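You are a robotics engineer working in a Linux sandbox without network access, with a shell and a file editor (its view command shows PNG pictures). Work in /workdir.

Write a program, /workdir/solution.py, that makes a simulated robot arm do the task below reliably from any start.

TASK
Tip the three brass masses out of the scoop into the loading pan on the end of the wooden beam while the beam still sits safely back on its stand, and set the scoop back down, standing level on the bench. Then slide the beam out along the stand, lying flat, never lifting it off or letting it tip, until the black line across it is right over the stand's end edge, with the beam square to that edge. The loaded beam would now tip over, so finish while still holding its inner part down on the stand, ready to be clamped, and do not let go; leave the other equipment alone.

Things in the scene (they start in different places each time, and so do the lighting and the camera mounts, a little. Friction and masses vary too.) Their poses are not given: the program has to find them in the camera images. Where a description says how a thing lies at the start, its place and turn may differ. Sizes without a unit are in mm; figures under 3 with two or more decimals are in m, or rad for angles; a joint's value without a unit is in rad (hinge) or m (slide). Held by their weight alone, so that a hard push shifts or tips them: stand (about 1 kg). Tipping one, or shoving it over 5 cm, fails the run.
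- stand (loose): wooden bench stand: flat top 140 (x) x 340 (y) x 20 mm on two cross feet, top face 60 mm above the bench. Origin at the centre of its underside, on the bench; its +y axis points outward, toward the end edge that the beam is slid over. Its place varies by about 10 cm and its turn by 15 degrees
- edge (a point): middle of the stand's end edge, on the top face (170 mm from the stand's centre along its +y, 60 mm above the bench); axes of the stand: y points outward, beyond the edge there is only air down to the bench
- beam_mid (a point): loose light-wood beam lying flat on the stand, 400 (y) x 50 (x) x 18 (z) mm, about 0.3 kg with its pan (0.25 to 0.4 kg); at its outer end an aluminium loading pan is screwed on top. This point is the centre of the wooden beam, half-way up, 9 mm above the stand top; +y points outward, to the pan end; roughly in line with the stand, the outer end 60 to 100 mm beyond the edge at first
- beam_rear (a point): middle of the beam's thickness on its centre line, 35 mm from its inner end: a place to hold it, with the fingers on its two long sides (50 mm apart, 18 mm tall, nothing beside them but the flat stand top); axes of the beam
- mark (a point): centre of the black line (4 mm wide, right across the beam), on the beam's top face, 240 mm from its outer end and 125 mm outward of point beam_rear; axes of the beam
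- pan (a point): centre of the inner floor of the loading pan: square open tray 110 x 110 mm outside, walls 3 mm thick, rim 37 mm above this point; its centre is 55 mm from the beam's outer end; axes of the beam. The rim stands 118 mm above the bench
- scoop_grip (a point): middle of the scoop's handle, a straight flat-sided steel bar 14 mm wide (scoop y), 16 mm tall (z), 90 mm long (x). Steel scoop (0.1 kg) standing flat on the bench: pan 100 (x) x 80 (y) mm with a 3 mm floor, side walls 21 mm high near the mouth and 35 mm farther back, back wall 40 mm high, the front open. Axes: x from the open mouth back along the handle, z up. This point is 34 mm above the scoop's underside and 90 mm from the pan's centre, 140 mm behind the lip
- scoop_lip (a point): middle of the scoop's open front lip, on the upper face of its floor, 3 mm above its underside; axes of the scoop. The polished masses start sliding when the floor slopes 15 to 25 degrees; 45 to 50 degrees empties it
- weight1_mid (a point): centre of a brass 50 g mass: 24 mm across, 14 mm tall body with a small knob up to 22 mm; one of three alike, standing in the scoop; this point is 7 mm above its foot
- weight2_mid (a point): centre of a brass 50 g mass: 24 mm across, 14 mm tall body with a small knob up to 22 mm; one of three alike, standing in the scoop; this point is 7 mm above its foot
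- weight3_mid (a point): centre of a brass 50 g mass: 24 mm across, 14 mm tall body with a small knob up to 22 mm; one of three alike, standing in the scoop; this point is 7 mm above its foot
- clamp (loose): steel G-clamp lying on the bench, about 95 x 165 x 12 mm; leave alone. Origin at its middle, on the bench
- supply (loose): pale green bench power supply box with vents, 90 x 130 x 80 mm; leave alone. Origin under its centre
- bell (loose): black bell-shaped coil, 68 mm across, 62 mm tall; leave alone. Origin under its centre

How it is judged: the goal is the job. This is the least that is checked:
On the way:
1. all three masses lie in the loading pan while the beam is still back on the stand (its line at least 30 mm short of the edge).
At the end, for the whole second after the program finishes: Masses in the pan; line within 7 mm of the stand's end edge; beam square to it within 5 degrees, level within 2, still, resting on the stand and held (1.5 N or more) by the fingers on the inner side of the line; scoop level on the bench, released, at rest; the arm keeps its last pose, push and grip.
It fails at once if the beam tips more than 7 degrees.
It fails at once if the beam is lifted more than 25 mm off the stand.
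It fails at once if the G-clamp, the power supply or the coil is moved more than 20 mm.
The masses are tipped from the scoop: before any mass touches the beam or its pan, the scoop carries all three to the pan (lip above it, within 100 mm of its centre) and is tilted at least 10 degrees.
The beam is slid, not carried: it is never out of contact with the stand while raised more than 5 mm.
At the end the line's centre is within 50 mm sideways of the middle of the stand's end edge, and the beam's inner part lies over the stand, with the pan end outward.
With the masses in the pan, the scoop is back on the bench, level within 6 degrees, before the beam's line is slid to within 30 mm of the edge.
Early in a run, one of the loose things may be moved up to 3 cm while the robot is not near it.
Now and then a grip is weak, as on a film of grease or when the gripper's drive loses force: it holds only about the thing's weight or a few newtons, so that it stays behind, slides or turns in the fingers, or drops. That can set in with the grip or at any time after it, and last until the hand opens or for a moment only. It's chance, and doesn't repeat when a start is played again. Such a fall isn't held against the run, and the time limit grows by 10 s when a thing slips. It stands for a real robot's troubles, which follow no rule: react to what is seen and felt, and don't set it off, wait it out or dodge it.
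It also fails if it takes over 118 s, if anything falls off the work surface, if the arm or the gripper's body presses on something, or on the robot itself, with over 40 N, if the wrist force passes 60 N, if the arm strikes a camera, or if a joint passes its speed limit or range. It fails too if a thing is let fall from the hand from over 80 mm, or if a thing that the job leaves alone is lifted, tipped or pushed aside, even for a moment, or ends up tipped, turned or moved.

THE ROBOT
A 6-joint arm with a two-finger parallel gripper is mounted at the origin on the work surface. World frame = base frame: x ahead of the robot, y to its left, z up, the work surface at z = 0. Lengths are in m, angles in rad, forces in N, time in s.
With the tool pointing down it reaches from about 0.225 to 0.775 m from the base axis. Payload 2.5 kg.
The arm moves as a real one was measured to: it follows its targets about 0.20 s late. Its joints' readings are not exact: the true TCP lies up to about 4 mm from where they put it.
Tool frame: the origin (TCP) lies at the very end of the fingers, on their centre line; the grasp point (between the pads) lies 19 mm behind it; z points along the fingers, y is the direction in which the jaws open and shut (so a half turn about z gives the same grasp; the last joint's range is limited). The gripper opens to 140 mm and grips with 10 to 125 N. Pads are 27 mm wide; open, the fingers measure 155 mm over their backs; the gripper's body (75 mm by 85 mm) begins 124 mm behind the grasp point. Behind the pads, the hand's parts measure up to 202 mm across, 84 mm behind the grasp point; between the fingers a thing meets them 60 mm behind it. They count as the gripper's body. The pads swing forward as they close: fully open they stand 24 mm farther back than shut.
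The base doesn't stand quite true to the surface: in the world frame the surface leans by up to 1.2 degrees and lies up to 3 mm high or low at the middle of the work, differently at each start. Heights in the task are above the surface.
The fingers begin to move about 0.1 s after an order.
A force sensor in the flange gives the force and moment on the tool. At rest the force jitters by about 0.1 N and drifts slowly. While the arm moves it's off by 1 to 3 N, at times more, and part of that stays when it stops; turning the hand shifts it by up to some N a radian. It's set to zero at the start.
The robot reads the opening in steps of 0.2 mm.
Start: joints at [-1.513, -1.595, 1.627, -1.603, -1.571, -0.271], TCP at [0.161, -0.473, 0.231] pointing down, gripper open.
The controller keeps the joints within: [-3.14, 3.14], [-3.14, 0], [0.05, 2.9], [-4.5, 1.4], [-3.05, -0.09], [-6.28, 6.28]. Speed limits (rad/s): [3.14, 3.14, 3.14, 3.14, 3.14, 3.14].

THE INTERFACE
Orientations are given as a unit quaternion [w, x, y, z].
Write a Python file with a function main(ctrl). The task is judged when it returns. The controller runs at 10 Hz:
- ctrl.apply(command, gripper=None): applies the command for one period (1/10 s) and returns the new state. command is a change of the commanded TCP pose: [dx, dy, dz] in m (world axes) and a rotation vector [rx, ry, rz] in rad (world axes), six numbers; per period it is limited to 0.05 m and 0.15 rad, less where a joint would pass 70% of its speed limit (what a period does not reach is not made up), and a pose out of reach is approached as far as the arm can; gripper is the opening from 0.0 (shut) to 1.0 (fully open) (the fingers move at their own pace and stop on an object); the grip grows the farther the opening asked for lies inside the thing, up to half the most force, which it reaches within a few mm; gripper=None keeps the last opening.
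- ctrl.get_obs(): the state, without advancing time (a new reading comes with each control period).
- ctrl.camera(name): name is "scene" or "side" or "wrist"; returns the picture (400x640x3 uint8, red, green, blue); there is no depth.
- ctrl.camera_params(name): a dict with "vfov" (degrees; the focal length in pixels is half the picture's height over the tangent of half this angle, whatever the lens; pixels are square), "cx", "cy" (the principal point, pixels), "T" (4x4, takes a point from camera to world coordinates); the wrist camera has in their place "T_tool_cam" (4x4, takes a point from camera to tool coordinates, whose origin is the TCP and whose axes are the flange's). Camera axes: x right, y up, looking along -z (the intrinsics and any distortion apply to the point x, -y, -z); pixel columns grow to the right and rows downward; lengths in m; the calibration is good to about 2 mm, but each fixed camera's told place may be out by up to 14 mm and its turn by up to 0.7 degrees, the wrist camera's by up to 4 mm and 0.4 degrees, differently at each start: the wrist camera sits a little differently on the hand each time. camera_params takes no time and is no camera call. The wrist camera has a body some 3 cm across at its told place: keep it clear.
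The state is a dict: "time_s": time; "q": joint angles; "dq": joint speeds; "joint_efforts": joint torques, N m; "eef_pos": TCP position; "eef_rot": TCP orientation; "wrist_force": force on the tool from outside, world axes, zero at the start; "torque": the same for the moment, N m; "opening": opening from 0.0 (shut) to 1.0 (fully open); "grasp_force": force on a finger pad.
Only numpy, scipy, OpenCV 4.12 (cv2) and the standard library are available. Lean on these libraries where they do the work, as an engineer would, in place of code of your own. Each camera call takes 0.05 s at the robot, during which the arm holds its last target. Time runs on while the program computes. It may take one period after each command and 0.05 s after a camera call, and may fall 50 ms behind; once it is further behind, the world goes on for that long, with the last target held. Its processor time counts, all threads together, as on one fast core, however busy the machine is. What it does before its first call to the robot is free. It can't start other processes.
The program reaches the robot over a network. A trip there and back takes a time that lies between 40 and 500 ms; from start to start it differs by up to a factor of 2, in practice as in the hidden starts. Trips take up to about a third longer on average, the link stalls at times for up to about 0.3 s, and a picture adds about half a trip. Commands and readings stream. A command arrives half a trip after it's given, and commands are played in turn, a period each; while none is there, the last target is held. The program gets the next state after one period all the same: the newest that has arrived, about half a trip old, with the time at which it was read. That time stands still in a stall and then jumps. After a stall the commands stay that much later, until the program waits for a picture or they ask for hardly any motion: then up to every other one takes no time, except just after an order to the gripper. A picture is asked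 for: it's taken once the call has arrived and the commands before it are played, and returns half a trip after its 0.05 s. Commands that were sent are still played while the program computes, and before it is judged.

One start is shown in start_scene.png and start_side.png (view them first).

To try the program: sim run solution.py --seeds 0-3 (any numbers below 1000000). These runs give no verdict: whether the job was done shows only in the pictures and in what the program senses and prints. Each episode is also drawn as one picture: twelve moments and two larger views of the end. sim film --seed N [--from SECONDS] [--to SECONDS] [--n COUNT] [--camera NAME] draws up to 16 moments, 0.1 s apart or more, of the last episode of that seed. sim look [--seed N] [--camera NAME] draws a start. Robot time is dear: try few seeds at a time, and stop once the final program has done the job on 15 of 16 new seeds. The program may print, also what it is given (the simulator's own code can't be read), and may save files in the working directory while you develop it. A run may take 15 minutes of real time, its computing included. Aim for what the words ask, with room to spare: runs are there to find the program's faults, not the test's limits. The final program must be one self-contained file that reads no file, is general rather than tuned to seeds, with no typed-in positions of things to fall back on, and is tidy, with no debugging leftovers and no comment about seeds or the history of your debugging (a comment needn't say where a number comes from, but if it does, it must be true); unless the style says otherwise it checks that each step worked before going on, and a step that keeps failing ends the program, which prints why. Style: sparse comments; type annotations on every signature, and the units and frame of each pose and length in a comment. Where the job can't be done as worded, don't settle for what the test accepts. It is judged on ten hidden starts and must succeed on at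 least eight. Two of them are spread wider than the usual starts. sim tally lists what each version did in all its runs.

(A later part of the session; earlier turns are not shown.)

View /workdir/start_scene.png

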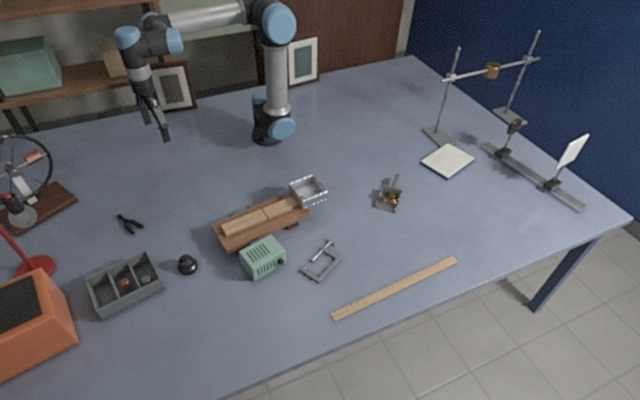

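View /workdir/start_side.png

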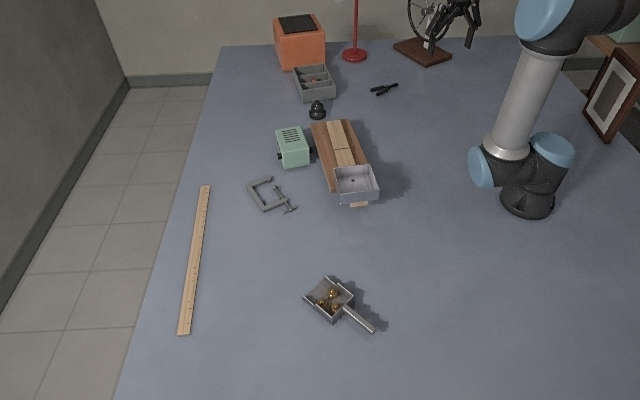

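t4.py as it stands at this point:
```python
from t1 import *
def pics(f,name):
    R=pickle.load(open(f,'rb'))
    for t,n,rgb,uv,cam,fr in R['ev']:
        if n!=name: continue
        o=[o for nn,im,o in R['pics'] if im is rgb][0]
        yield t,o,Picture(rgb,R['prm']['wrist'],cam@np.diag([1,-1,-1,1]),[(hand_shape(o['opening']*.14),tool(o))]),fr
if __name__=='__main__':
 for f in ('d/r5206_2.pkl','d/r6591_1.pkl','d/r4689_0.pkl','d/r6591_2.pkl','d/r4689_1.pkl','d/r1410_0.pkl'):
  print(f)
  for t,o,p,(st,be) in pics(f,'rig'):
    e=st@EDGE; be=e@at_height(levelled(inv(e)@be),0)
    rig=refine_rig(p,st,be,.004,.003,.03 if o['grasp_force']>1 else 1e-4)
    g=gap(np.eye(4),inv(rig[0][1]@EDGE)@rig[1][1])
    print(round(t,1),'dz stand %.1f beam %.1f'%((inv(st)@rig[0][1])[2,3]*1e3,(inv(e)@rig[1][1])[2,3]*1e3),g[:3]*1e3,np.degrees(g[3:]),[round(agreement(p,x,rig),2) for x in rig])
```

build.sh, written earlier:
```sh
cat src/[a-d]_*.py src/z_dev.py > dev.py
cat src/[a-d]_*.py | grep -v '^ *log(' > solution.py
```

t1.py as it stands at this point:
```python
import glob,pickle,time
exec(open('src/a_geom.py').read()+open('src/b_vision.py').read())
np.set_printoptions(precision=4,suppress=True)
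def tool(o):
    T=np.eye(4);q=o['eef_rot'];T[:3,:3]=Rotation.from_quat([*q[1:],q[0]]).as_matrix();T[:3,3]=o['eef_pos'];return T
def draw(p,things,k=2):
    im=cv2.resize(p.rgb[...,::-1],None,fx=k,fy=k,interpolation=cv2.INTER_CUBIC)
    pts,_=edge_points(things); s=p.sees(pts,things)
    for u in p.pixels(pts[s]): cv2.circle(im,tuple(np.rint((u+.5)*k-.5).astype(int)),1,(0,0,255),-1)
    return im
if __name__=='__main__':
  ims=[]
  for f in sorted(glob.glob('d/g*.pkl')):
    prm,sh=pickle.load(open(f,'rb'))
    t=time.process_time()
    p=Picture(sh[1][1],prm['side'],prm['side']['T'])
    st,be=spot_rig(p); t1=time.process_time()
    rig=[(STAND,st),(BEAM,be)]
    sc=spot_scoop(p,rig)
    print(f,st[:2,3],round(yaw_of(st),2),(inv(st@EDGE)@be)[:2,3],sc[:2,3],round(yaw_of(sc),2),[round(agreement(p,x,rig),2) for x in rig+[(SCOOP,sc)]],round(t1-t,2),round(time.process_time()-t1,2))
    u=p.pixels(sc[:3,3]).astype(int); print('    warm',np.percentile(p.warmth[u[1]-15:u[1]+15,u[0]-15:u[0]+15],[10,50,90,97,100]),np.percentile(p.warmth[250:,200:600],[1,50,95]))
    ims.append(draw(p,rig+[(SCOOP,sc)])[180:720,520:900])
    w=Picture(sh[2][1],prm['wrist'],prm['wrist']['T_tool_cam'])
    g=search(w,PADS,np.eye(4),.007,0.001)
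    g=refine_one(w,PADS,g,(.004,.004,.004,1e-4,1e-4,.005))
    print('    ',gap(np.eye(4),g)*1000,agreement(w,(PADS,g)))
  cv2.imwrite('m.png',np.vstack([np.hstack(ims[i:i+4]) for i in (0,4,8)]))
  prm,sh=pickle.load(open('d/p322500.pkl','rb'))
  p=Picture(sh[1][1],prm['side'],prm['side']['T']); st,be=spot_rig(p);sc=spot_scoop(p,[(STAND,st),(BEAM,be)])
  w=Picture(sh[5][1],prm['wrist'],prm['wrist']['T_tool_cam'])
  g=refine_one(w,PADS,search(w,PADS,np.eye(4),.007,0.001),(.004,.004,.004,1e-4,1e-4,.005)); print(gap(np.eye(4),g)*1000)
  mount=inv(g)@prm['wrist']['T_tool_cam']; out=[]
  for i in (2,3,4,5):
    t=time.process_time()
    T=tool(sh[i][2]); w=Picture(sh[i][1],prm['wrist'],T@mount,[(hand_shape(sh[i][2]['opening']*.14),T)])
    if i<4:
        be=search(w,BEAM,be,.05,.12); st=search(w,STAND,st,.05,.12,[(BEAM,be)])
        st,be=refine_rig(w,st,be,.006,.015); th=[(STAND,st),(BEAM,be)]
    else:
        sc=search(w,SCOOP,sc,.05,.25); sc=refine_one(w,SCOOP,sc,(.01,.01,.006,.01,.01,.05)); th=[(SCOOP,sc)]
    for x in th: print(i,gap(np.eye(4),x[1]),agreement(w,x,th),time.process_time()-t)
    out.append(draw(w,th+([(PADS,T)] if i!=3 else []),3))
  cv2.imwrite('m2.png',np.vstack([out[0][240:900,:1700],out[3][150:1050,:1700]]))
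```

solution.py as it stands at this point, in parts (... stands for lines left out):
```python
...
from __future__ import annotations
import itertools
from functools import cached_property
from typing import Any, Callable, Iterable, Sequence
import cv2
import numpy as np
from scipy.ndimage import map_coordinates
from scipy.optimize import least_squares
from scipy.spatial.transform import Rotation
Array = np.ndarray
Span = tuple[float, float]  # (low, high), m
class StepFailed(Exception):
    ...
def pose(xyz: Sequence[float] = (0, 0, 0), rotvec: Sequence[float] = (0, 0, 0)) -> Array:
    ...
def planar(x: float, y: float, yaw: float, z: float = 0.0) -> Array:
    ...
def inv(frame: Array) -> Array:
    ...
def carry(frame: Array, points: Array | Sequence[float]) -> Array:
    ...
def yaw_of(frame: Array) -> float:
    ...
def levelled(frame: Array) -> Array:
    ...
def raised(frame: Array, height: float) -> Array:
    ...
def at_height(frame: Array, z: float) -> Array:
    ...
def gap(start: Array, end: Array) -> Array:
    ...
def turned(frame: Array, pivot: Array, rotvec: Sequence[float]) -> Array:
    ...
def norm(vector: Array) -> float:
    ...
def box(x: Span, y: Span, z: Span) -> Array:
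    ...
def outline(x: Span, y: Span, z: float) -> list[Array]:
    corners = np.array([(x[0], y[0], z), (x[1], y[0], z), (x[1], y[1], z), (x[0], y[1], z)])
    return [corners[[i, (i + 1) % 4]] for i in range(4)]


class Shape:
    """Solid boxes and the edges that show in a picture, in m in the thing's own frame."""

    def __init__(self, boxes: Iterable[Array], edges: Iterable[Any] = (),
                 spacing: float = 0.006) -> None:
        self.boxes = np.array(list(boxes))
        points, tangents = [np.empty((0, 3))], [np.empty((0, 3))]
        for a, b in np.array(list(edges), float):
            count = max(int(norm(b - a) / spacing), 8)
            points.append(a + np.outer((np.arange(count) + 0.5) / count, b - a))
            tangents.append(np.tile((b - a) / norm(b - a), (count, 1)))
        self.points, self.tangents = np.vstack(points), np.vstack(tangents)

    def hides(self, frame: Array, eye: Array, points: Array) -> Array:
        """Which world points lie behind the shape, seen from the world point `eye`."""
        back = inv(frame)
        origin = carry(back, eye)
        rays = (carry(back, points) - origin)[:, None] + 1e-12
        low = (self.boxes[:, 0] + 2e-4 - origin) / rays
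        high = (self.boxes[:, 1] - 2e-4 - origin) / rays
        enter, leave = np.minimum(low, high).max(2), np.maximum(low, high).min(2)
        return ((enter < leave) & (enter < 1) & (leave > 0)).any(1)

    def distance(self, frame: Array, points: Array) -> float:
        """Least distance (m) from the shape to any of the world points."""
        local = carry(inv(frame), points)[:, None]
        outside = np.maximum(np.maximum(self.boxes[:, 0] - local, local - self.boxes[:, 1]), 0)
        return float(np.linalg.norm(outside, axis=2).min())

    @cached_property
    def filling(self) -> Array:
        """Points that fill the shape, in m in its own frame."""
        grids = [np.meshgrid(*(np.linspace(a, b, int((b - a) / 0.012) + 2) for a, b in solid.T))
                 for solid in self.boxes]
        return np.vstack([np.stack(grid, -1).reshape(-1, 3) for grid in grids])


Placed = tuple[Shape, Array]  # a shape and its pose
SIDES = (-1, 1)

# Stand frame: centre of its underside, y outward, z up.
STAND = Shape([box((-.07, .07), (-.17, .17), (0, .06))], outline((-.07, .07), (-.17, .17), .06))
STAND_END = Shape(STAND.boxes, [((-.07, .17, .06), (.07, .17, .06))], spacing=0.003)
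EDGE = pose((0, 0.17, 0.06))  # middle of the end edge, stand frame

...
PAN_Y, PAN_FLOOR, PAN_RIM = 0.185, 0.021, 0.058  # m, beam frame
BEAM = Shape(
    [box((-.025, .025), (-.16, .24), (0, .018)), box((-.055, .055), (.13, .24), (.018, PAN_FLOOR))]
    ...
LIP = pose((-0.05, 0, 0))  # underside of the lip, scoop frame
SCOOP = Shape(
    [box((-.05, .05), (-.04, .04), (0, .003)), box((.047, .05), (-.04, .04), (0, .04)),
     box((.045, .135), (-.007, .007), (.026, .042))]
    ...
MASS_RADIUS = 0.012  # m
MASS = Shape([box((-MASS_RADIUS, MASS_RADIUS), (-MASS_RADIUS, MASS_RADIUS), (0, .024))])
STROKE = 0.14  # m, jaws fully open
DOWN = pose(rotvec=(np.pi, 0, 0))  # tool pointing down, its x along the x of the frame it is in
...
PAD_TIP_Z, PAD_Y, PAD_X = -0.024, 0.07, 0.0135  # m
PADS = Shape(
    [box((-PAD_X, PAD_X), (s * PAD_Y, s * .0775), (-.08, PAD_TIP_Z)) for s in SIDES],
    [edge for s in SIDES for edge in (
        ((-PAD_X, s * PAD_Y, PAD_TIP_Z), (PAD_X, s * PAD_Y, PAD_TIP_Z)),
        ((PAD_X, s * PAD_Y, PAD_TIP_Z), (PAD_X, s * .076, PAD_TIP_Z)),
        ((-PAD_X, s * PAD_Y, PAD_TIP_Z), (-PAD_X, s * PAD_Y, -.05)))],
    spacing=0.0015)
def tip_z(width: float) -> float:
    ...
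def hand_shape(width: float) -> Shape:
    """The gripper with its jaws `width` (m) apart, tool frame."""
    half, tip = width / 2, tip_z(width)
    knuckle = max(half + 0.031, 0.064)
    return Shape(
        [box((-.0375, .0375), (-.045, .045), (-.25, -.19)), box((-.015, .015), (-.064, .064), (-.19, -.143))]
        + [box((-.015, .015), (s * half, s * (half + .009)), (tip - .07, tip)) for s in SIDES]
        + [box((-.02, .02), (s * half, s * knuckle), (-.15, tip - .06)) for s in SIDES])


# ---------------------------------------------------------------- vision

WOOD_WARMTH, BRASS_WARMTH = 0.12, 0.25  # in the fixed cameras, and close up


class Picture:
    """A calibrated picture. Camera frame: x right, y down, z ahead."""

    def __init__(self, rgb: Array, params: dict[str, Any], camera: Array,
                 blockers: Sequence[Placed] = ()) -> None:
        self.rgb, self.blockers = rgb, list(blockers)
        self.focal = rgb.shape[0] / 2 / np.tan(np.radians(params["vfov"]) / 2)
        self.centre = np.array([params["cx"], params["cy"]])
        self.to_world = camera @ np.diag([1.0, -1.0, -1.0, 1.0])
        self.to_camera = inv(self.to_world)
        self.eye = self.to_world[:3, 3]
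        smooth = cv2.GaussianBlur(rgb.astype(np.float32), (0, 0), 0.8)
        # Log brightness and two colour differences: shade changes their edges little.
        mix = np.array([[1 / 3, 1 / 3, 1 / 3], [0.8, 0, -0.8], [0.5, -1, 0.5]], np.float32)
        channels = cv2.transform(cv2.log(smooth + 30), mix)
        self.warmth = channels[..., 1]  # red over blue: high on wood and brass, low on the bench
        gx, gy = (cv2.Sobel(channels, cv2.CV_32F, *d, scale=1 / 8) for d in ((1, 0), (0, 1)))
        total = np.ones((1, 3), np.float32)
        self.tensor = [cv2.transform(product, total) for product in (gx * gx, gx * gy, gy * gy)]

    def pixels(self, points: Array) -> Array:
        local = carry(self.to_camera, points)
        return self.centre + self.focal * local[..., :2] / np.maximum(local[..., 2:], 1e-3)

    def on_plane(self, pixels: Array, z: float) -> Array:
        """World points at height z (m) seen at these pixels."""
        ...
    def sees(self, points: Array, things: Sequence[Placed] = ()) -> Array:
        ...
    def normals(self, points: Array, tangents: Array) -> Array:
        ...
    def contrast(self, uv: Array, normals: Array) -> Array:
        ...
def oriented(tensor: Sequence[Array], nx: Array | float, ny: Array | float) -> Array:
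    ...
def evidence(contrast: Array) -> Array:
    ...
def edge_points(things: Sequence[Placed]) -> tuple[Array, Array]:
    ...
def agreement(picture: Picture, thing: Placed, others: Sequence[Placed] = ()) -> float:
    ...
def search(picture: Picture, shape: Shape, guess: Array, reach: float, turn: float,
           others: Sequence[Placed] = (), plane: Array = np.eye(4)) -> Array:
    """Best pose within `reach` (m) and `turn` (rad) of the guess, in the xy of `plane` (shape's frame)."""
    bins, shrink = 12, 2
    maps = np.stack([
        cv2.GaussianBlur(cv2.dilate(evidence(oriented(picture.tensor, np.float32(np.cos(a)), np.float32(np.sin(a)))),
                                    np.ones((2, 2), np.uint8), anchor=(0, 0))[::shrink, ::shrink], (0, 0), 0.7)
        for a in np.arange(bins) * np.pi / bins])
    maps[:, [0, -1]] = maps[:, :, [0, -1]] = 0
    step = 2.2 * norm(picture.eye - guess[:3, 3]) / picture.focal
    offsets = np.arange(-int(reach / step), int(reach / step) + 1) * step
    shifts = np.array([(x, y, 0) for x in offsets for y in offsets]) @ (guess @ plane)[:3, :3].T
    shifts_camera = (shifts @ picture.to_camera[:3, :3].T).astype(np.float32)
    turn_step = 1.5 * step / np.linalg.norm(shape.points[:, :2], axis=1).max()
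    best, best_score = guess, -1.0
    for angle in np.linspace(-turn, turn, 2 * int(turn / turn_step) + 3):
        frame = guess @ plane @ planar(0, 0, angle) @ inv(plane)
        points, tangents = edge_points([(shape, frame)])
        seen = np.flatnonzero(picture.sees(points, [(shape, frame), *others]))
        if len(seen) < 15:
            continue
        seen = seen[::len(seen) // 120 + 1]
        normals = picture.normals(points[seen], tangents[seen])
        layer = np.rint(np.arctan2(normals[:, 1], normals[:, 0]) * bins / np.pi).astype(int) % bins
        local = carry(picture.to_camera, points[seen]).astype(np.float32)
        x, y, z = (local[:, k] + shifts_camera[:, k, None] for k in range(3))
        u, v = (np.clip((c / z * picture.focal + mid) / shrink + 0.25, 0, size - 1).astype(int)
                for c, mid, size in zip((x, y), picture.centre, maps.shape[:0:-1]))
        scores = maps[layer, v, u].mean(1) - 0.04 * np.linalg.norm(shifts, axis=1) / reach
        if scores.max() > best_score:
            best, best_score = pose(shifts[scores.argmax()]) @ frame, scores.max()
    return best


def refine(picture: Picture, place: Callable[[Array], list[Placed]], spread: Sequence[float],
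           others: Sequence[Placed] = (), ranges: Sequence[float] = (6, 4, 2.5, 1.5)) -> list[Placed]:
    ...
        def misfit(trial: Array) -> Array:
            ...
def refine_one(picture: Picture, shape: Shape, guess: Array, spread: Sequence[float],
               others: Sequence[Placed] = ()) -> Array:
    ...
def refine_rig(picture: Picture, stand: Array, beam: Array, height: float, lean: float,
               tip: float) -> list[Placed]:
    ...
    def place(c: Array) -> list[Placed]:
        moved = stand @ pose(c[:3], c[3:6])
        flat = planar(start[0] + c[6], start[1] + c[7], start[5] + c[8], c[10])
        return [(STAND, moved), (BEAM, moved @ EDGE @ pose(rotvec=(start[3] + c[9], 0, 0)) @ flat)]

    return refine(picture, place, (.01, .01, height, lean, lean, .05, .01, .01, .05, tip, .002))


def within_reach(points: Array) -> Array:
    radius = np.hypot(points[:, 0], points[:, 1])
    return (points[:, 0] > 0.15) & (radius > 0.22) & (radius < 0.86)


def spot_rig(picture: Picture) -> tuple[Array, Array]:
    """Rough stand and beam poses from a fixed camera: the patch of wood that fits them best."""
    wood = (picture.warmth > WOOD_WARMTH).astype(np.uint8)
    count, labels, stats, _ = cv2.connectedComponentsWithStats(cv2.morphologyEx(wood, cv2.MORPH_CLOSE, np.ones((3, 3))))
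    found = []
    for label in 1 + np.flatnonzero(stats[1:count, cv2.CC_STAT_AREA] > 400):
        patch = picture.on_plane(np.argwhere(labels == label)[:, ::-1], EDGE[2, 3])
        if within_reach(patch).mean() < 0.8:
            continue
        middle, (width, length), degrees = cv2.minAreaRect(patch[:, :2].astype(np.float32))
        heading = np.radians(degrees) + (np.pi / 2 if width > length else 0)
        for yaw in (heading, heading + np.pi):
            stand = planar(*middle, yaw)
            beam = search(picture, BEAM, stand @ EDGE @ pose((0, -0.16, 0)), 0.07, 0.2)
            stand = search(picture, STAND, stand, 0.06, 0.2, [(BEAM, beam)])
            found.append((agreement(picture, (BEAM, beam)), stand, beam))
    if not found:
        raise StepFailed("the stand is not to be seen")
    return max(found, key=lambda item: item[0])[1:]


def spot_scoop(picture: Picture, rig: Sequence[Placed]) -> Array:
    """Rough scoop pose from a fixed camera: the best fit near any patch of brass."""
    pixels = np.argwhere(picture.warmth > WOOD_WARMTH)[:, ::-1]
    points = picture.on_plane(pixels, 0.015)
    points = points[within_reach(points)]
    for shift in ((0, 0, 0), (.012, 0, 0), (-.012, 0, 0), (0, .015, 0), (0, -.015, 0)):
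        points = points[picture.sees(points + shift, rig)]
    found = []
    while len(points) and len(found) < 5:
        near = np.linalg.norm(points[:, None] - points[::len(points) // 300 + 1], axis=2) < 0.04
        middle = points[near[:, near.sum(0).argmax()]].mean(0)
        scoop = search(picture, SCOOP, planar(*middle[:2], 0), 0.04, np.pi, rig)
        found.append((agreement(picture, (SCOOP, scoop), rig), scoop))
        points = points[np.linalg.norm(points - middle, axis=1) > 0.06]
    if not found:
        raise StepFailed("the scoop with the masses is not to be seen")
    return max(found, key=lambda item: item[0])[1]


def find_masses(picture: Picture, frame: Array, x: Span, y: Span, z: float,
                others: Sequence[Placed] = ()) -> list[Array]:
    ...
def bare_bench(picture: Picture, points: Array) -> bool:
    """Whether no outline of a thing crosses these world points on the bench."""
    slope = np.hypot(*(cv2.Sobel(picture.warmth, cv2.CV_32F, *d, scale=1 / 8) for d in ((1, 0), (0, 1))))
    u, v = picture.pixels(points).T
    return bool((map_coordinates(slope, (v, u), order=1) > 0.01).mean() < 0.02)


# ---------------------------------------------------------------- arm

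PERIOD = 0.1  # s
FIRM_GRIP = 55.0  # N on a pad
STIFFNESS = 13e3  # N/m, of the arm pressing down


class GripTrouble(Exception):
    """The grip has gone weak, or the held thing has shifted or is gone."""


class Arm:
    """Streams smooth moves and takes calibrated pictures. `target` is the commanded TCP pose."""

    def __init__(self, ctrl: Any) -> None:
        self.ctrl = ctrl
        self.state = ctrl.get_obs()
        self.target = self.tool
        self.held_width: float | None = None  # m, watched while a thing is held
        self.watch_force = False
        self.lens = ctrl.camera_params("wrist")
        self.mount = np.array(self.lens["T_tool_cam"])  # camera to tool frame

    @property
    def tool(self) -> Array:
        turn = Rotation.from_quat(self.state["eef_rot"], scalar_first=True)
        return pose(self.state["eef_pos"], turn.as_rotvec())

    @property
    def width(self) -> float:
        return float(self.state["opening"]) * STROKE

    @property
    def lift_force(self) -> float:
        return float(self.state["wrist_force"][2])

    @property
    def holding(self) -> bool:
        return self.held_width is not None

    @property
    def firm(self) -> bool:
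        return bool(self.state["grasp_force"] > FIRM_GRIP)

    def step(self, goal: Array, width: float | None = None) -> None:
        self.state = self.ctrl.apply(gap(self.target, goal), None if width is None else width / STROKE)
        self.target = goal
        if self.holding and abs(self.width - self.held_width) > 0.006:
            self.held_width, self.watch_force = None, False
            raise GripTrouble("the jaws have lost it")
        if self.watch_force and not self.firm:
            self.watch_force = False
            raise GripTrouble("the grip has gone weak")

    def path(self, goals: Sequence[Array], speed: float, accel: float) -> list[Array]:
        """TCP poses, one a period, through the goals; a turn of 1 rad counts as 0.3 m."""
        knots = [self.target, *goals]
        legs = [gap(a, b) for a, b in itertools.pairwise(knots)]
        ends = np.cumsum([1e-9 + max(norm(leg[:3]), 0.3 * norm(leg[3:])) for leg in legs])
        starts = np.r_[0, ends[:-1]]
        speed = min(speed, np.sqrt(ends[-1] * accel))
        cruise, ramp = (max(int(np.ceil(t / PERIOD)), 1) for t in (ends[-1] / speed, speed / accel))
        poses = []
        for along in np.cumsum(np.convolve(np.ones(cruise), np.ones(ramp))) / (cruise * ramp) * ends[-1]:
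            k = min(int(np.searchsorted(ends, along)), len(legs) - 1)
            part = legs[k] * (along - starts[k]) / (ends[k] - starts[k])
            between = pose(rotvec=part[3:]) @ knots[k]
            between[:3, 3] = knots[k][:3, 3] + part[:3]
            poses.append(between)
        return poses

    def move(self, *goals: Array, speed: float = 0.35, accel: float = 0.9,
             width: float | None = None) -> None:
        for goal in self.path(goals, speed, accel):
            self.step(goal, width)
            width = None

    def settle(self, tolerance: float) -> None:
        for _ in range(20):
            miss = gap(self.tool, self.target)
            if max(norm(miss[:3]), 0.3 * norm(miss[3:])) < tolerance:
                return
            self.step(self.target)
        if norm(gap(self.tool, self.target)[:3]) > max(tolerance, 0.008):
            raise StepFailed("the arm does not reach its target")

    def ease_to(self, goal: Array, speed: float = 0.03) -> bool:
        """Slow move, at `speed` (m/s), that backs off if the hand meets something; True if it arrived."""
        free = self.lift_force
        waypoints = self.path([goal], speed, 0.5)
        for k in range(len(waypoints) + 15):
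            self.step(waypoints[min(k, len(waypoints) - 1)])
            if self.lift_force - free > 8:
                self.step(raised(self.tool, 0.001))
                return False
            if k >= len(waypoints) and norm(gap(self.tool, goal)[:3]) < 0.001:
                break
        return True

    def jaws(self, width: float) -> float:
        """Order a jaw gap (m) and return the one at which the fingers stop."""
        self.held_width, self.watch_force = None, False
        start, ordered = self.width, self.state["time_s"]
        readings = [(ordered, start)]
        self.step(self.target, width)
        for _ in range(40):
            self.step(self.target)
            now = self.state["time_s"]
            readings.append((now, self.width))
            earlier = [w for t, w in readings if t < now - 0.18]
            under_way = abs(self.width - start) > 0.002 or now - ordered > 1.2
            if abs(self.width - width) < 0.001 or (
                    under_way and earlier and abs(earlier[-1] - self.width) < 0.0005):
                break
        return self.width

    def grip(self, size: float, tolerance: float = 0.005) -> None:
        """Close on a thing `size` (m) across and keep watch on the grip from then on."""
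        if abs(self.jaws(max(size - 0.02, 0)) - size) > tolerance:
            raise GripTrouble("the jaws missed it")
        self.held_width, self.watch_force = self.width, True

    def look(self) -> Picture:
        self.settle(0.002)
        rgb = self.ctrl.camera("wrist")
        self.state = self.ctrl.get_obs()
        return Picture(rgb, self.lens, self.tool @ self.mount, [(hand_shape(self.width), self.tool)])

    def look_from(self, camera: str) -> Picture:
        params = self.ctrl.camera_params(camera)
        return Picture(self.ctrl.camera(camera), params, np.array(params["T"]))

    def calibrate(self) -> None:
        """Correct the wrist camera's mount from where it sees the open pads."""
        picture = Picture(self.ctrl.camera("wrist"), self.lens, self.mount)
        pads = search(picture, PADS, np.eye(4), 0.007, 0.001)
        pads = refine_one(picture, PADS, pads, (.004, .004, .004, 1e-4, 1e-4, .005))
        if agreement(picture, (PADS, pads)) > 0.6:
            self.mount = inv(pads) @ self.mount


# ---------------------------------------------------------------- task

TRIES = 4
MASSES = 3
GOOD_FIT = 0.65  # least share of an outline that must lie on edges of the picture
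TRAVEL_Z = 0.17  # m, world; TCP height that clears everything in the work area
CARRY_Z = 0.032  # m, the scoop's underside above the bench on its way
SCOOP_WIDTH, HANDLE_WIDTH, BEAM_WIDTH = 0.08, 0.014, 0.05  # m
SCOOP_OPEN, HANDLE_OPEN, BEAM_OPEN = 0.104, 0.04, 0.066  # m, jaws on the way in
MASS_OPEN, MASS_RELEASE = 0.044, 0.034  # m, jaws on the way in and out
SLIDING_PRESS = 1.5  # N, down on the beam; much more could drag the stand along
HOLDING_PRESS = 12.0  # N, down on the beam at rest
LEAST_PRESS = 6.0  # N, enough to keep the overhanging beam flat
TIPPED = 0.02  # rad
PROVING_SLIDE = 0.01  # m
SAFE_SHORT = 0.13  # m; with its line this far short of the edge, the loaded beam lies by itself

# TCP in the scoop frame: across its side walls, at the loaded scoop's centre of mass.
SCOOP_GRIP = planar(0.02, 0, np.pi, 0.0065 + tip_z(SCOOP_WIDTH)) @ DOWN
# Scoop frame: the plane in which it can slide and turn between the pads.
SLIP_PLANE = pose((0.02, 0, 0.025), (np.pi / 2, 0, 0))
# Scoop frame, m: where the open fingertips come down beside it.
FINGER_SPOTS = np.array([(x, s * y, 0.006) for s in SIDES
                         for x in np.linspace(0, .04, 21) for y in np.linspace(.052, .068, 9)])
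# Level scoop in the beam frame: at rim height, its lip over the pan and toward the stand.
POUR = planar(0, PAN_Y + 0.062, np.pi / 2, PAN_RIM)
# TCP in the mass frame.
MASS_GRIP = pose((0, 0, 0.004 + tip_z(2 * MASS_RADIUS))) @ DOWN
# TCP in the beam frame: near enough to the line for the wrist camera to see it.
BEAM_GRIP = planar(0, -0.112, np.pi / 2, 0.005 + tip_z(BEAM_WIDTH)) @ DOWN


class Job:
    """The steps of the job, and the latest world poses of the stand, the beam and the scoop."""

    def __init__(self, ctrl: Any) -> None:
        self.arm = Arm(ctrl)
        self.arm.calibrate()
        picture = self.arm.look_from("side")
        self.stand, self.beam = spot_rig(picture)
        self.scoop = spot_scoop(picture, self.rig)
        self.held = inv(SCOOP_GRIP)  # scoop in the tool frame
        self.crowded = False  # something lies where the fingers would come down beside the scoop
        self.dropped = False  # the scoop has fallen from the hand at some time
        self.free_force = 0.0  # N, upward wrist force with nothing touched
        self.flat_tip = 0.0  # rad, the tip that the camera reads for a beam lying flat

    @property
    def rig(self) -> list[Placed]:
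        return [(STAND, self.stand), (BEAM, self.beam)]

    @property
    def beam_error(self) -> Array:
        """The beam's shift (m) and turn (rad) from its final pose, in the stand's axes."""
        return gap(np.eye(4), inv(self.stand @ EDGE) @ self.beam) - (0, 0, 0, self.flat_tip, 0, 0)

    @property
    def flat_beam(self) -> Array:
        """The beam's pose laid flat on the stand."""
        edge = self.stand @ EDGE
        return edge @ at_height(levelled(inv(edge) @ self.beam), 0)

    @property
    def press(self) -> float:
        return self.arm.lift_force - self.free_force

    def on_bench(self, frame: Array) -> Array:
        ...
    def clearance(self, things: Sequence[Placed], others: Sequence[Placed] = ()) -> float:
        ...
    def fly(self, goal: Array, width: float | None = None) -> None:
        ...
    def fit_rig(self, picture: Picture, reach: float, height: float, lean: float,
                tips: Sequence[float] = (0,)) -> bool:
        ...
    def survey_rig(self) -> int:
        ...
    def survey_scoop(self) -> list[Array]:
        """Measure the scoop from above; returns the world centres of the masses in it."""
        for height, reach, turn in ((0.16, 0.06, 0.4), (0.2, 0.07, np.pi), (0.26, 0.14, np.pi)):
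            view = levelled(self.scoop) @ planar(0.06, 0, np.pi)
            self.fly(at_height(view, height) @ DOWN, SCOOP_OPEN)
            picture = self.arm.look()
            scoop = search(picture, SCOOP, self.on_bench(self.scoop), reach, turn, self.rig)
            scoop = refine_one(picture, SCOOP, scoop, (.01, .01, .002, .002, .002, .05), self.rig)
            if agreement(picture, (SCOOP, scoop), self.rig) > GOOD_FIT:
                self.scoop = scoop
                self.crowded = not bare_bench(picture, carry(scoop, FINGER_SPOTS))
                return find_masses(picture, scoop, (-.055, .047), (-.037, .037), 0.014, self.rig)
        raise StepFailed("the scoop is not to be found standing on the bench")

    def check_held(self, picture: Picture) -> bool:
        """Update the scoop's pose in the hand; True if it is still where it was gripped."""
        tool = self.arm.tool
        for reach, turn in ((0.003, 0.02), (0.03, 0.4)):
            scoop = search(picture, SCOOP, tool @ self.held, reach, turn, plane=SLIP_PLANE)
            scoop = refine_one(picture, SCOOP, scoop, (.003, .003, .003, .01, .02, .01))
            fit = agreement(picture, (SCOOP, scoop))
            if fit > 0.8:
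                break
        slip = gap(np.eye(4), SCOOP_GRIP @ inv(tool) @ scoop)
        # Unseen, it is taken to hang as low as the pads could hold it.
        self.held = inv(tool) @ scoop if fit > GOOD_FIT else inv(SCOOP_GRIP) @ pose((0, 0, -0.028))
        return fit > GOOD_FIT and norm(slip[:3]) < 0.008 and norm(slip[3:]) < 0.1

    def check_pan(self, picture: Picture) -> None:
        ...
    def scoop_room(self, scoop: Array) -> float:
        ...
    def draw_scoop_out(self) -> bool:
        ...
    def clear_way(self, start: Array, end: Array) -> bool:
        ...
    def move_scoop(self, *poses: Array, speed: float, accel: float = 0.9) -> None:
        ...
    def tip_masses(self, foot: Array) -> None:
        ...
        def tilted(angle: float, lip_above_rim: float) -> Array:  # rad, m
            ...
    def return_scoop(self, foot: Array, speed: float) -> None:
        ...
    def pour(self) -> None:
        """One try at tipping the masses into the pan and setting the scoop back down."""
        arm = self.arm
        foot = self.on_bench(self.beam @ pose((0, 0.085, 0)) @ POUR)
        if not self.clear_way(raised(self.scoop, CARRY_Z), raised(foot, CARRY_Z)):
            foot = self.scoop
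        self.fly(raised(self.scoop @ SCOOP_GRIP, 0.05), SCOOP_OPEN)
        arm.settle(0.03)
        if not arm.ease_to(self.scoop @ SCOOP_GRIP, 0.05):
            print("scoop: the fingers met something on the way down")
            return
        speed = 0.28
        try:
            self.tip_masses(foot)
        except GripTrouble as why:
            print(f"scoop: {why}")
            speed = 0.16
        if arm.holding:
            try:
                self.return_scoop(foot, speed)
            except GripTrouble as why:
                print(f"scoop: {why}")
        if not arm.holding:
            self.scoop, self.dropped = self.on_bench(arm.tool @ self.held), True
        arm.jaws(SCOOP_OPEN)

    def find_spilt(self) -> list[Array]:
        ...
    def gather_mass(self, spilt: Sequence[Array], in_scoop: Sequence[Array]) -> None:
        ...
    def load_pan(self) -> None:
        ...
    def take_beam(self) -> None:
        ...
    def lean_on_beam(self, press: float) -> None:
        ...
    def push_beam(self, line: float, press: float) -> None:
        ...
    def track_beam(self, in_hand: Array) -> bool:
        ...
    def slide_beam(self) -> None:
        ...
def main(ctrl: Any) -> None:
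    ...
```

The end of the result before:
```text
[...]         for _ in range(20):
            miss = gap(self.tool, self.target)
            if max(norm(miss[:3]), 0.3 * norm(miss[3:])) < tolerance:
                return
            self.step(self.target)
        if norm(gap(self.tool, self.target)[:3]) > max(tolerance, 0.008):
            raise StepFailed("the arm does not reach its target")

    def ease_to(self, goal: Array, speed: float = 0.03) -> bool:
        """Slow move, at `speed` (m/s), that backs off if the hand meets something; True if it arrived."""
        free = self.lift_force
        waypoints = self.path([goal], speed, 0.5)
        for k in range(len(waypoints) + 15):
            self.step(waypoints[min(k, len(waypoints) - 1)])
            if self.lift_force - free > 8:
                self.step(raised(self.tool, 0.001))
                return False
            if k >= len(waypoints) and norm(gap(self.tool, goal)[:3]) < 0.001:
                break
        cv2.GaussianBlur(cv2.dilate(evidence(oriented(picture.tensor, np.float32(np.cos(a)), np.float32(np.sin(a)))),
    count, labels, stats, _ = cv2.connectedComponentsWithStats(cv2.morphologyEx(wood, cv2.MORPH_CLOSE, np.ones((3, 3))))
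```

```bash
cd /workdir; python3 - <<'E'
s=open('src/c_arm.py').read()
a=s.index("    def settle"); b=s.index("    def ease_to")
s=s[:a]+'''    def settle(self, tolerance: float) -> None:
        """Wait until the TCP is within `tolerance` (m), making up motion the controller left out."""
        goal = self.target
        for _ in range(2):
            for _ in range(20):
                miss = travel(gap(self.tool, goal))
                if miss < tolerance:
                    return
                self.step(goal)
            if miss < 0.004:
                return
            self.target = self.tool
            self.move(goal)
        raise StepFailed("the arm does not reach its target")

'''+s[b:]
s=s.replace('''class Arm:''','''def travel(change: Array) -> float:
    """Length (m) of a change of pose, a turn of 1 rad counting as 0.3 m."""
    return max(norm(change[:3]), 0.3 * norm(change[3:]))


class Arm:''')
s=s.replace("1e-9 + max(norm(leg[:3]), 0.3 * norm(leg[3:]))","1e-9 + travel(leg)").replace("through the goals; a turn of 1 rad counts as 0.3 m.","through the goals at `speed` (m/s) and `accel` (m/s^2).")
s=s.replace("now - ordered > 1.2","now - ordered > 1.6")
s=s.replace('''    def width(self) -> float:
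''','''    def width(self) -> float:  # m, between the pads
''').replace('''    def lift_force(self) -> float:
''','''    def lift_force(self) -> float:  # N, world z, on the tool
''')
s=s.replace('''    def step(self, goal: Array, width: float | None = None) -> None:
''','''    def step(self, goal: Array, width: float | None = None) -> None:
        """Command a TCP pose, and a jaw gap (m), for one period; raises if the grip is in trouble."""
''')
open('src/c_arm.py','w').write(s)

s=open('src/b_vision.py').read()
a=s.index("    bins, shrink = 12, 2"); b=s.index("    step = 2.2")
s=s[:a]+s[b:]
s=s.replace("        layer = np.rint(np.arctan2(normals[:, 1], normals[:, 0]) * bins / np.pi).astype(int) % bins","        layer = np.rint(np.arctan2(normals[:, 1], normals[:, 0]) * len(maps) / np.pi).astype(int) % len(maps)")
s=s.replace("+ mid) / shrink + 0.25","+ mid) / 2 + 0.25")
s=s.replace("    step = 2.2 * norm","    maps = picture.edge_maps\n    step = 2.2 * norm")
s=s.replace('''    def pixels(self''','''    @cached_property
    def edge_maps(self) -> Array:
        """Half-size, blurred maps of edge evidence, one for each direction of the edge's normal."""
        maps = []
        for angle in np.linspace(0, np.pi, 12, endpoint=False, dtype=np.float32):
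            full = evidence(oriented(self.tensor, np.cos(angle), np.sin(angle)))
            half = cv2.dilate(full, np.ones((2, 2), np.uint8), anchor=(0, 0))[::2, ::2]
            maps.append(np.pad(cv2.GaussianBlur(half, (0, 0), 0.7)[1:-1, 1:-1], 1))
        return np.stack(maps)

    def pixels(self''')
s=s.replace('''    count, labels, stats, _ = cv2.connectedComponentsWithStats(cv2.morphologyEx(wood, cv2.MORPH_CLOSE, np.ones((3, 3))))
''','''    wood = cv2.morphologyEx(wood, cv2.MORPH_CLOSE, np.ones((3, 3)))
    count, labels, stats, _ = cv2.connectedComponentsWithStats(wood)
''')
s=s.replace('''    if not found:
        raise StepFailed("the scoop with the masses is not to be seen")
    return max(found, key=lambda item: item[0])[1]
''','''    if all(fit < 0.55 for fit, _ in found):  # the overhanging pan may hide the brass
        beam_end = carry(dict(rig)[BEAM], (0, 0.24, 0))
        scoop = search(picture, SCOOP, planar(*beam_end[:2], 0), 0.1, np.pi, rig)
        found.append((agreement(picture, (SCOOP, scoop), rig), scoop))
    return max(found, key=lambda item: item[0])[1]
''')
s=s.replace('''    """A calibrated picture. Camera frame: x right, y down, z ahead."""''','''    """A picture taken from the world pose `camera`; `blockers` hide what lies behind them."""''')
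s=s.replace("np.diag([1.0, -1.0, -1.0, 1.0])","np.diag([1.0, -1.0, -1.0, 1.0])  # from x right, y down, z ahead")
s=s.replace("  # in the fixed cameras, and close up","  # least warmth of wood or brass from afar, of brass close up")
s=s.replace("        # Log brightness and two colour differences: shade changes their edges little.","        # Log brightness and two colour differences: an edge is about as strong in shade as in light.")
s=s.replace("def within_reach(points: Array) -> Array:\n",'def within_reach(points: Array) -> Array:\n    """Which world points (m) lie in front of the robot, where the hand can get to them."""\n')
open('src/b_vision.py','w').write(s)
s=open('src/d_task.py').read()
s=s.replace("    def press(self) -> float:\n","    def press(self) -> float:  # N, of the hand down on the beam\n")
s=s.replace("((0.16, 0.06, 0.4), (0.2, 0.07, np.pi), (0.26, 0.14, np.pi)):","((0.16, 0.06, 0.4), (0.2, 0.07, np.pi), (0.26, 0.14, np.pi)):  # m, m, rad")
s=s.replace("((0.003, 0.02), (0.03, 0.4)):","((0.003, 0.02), (0.03, 0.4)):  # m, rad")
s=s.replace("        speed = 0.28\n","        speed = 0.28  # m/s\n")
open('src/d_task.py','w').write(s)
E
sh build.sh; awk 'length>115' solution.py; python3 - <<'E'
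from t4 import *
import t1
for f in sorted(glob.glob('d/r*.pkl')):
    for t,o,p,(st,be) in pics(f,'rig'):
        if t>20 and o['opening']>.9:
            r=[]
            for th in (.15,.2,.25,.3,.35,.4):
                t1.BRASS_WARMTH=th; r.append(len(t1.find_masses(p,be,(-.052,.052),(.133,.237),.033)))
            print(f,round(t),r)
for f in sorted(glob.glob('d/g*.pkl'))[:12]:
    prm,sh=pickle.load(open(f,'rb'));p=Picture(sh[1][1],prm['side'],prm['side']['T']); st,be=spot_rig(p); rig=[(STAND,st),(BEAM,be)]
    a=spot_scoop(p,rig); p.warmth=p.warmth*0; b=spot_scoop(p,rig); print(a[:2,3],b[:2,3],round(agreement(p,(SCOOP,a),rig),2),round(agreement(p,(SCOOP,b),rig),2))
E
```

```text
d/r1410_0.pkl 27 [0, 0, 0, 0, 0, 0]
d/r1410_0.pkl 54 [3, 3, 3, 3, 2, 0]
d/r2031_0.pkl 42 [3, 3, 3, 3, 3, 0]
d/r2308_0.pkl 29 [3, 3, 3, 3, 1, 0]
d/r2308_2.pkl 53 [2, 2, 2, 2, 2, 0]
d/r3051_0.pkl 31 [3, 3, 3, 3, 2, 0]
d/r4689_1.pkl 34 [3, 3, 3, 3, 3, 0]
d/r5206_1.pkl 33 [3, 3, 3, 3, 2, 0]
d/r5437_0.pkl 45 [3, 3, 3, 3, 3, 0]
d/r6110_0.pkl 32 [3, 3, 3, 3, 2, 0]
d/r6591_0.pkl 53 [3, 3, 3, 3, 2, 0]
d/r6591_2.pkl 53 [3, 3, 3, 3, 0, 0]
d/r6591_3.pkl 57 [3, 3, 3, 3, 0, 0]
d/r7038_0.pkl 32 [3, 3, 3, 3, 3, 0]
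d/r7506_0.pkl 31 [3, 3, 3, 3, 1, 0]
d/r7719_0.pkl 28 [3, 3, 3, 3, 3, 0]
d/r7719_1.pkl 62 [3, 3, 3, 3, 2, 0]
d/r7719_2.pkl 28 [3, 3, 3, 3, 3, 0]
d/r7719_3.pkl 30 [3, 3, 3, 3, 3, 0]
d/r8043_0.pkl 31 [3, 3, 3, 3, 3, 1]
[0.6174 0.1878] [0.6179 0.1899] 0.82 0.79
[0.6406 0.2525] [ 0.4124 -0.0817] 0.71 0.33
[0.5859 0.2118] [0.4106 0.0414] 0.69 0.0
[0.5959 0.3391] [0.3982 0.1335] 0.83 0.38
[0.6151 0.1272] [0.538  0.1192] 0.75 0.48
[0.5517 0.1609] [0.5489 0.1621] 0.59 0.7
[0.6902 0.2152] [0.5253 0.0017] 0.77 0.12
[0.6229 0.2666] [0.4607 0.0053] 0.69 0.54
[0.6378 0.1957] [0.428  0.1127] 0.75 0.01
[0.6915 0.1512] [ 0.4938 -0.0052] 0.67 0.19
[0.5845 0.2679] [ 0.6054 -0.0823] 0.79 0.71
[0.6035 0.3167] [0.6159 0.2924] 0.78 0.25
```

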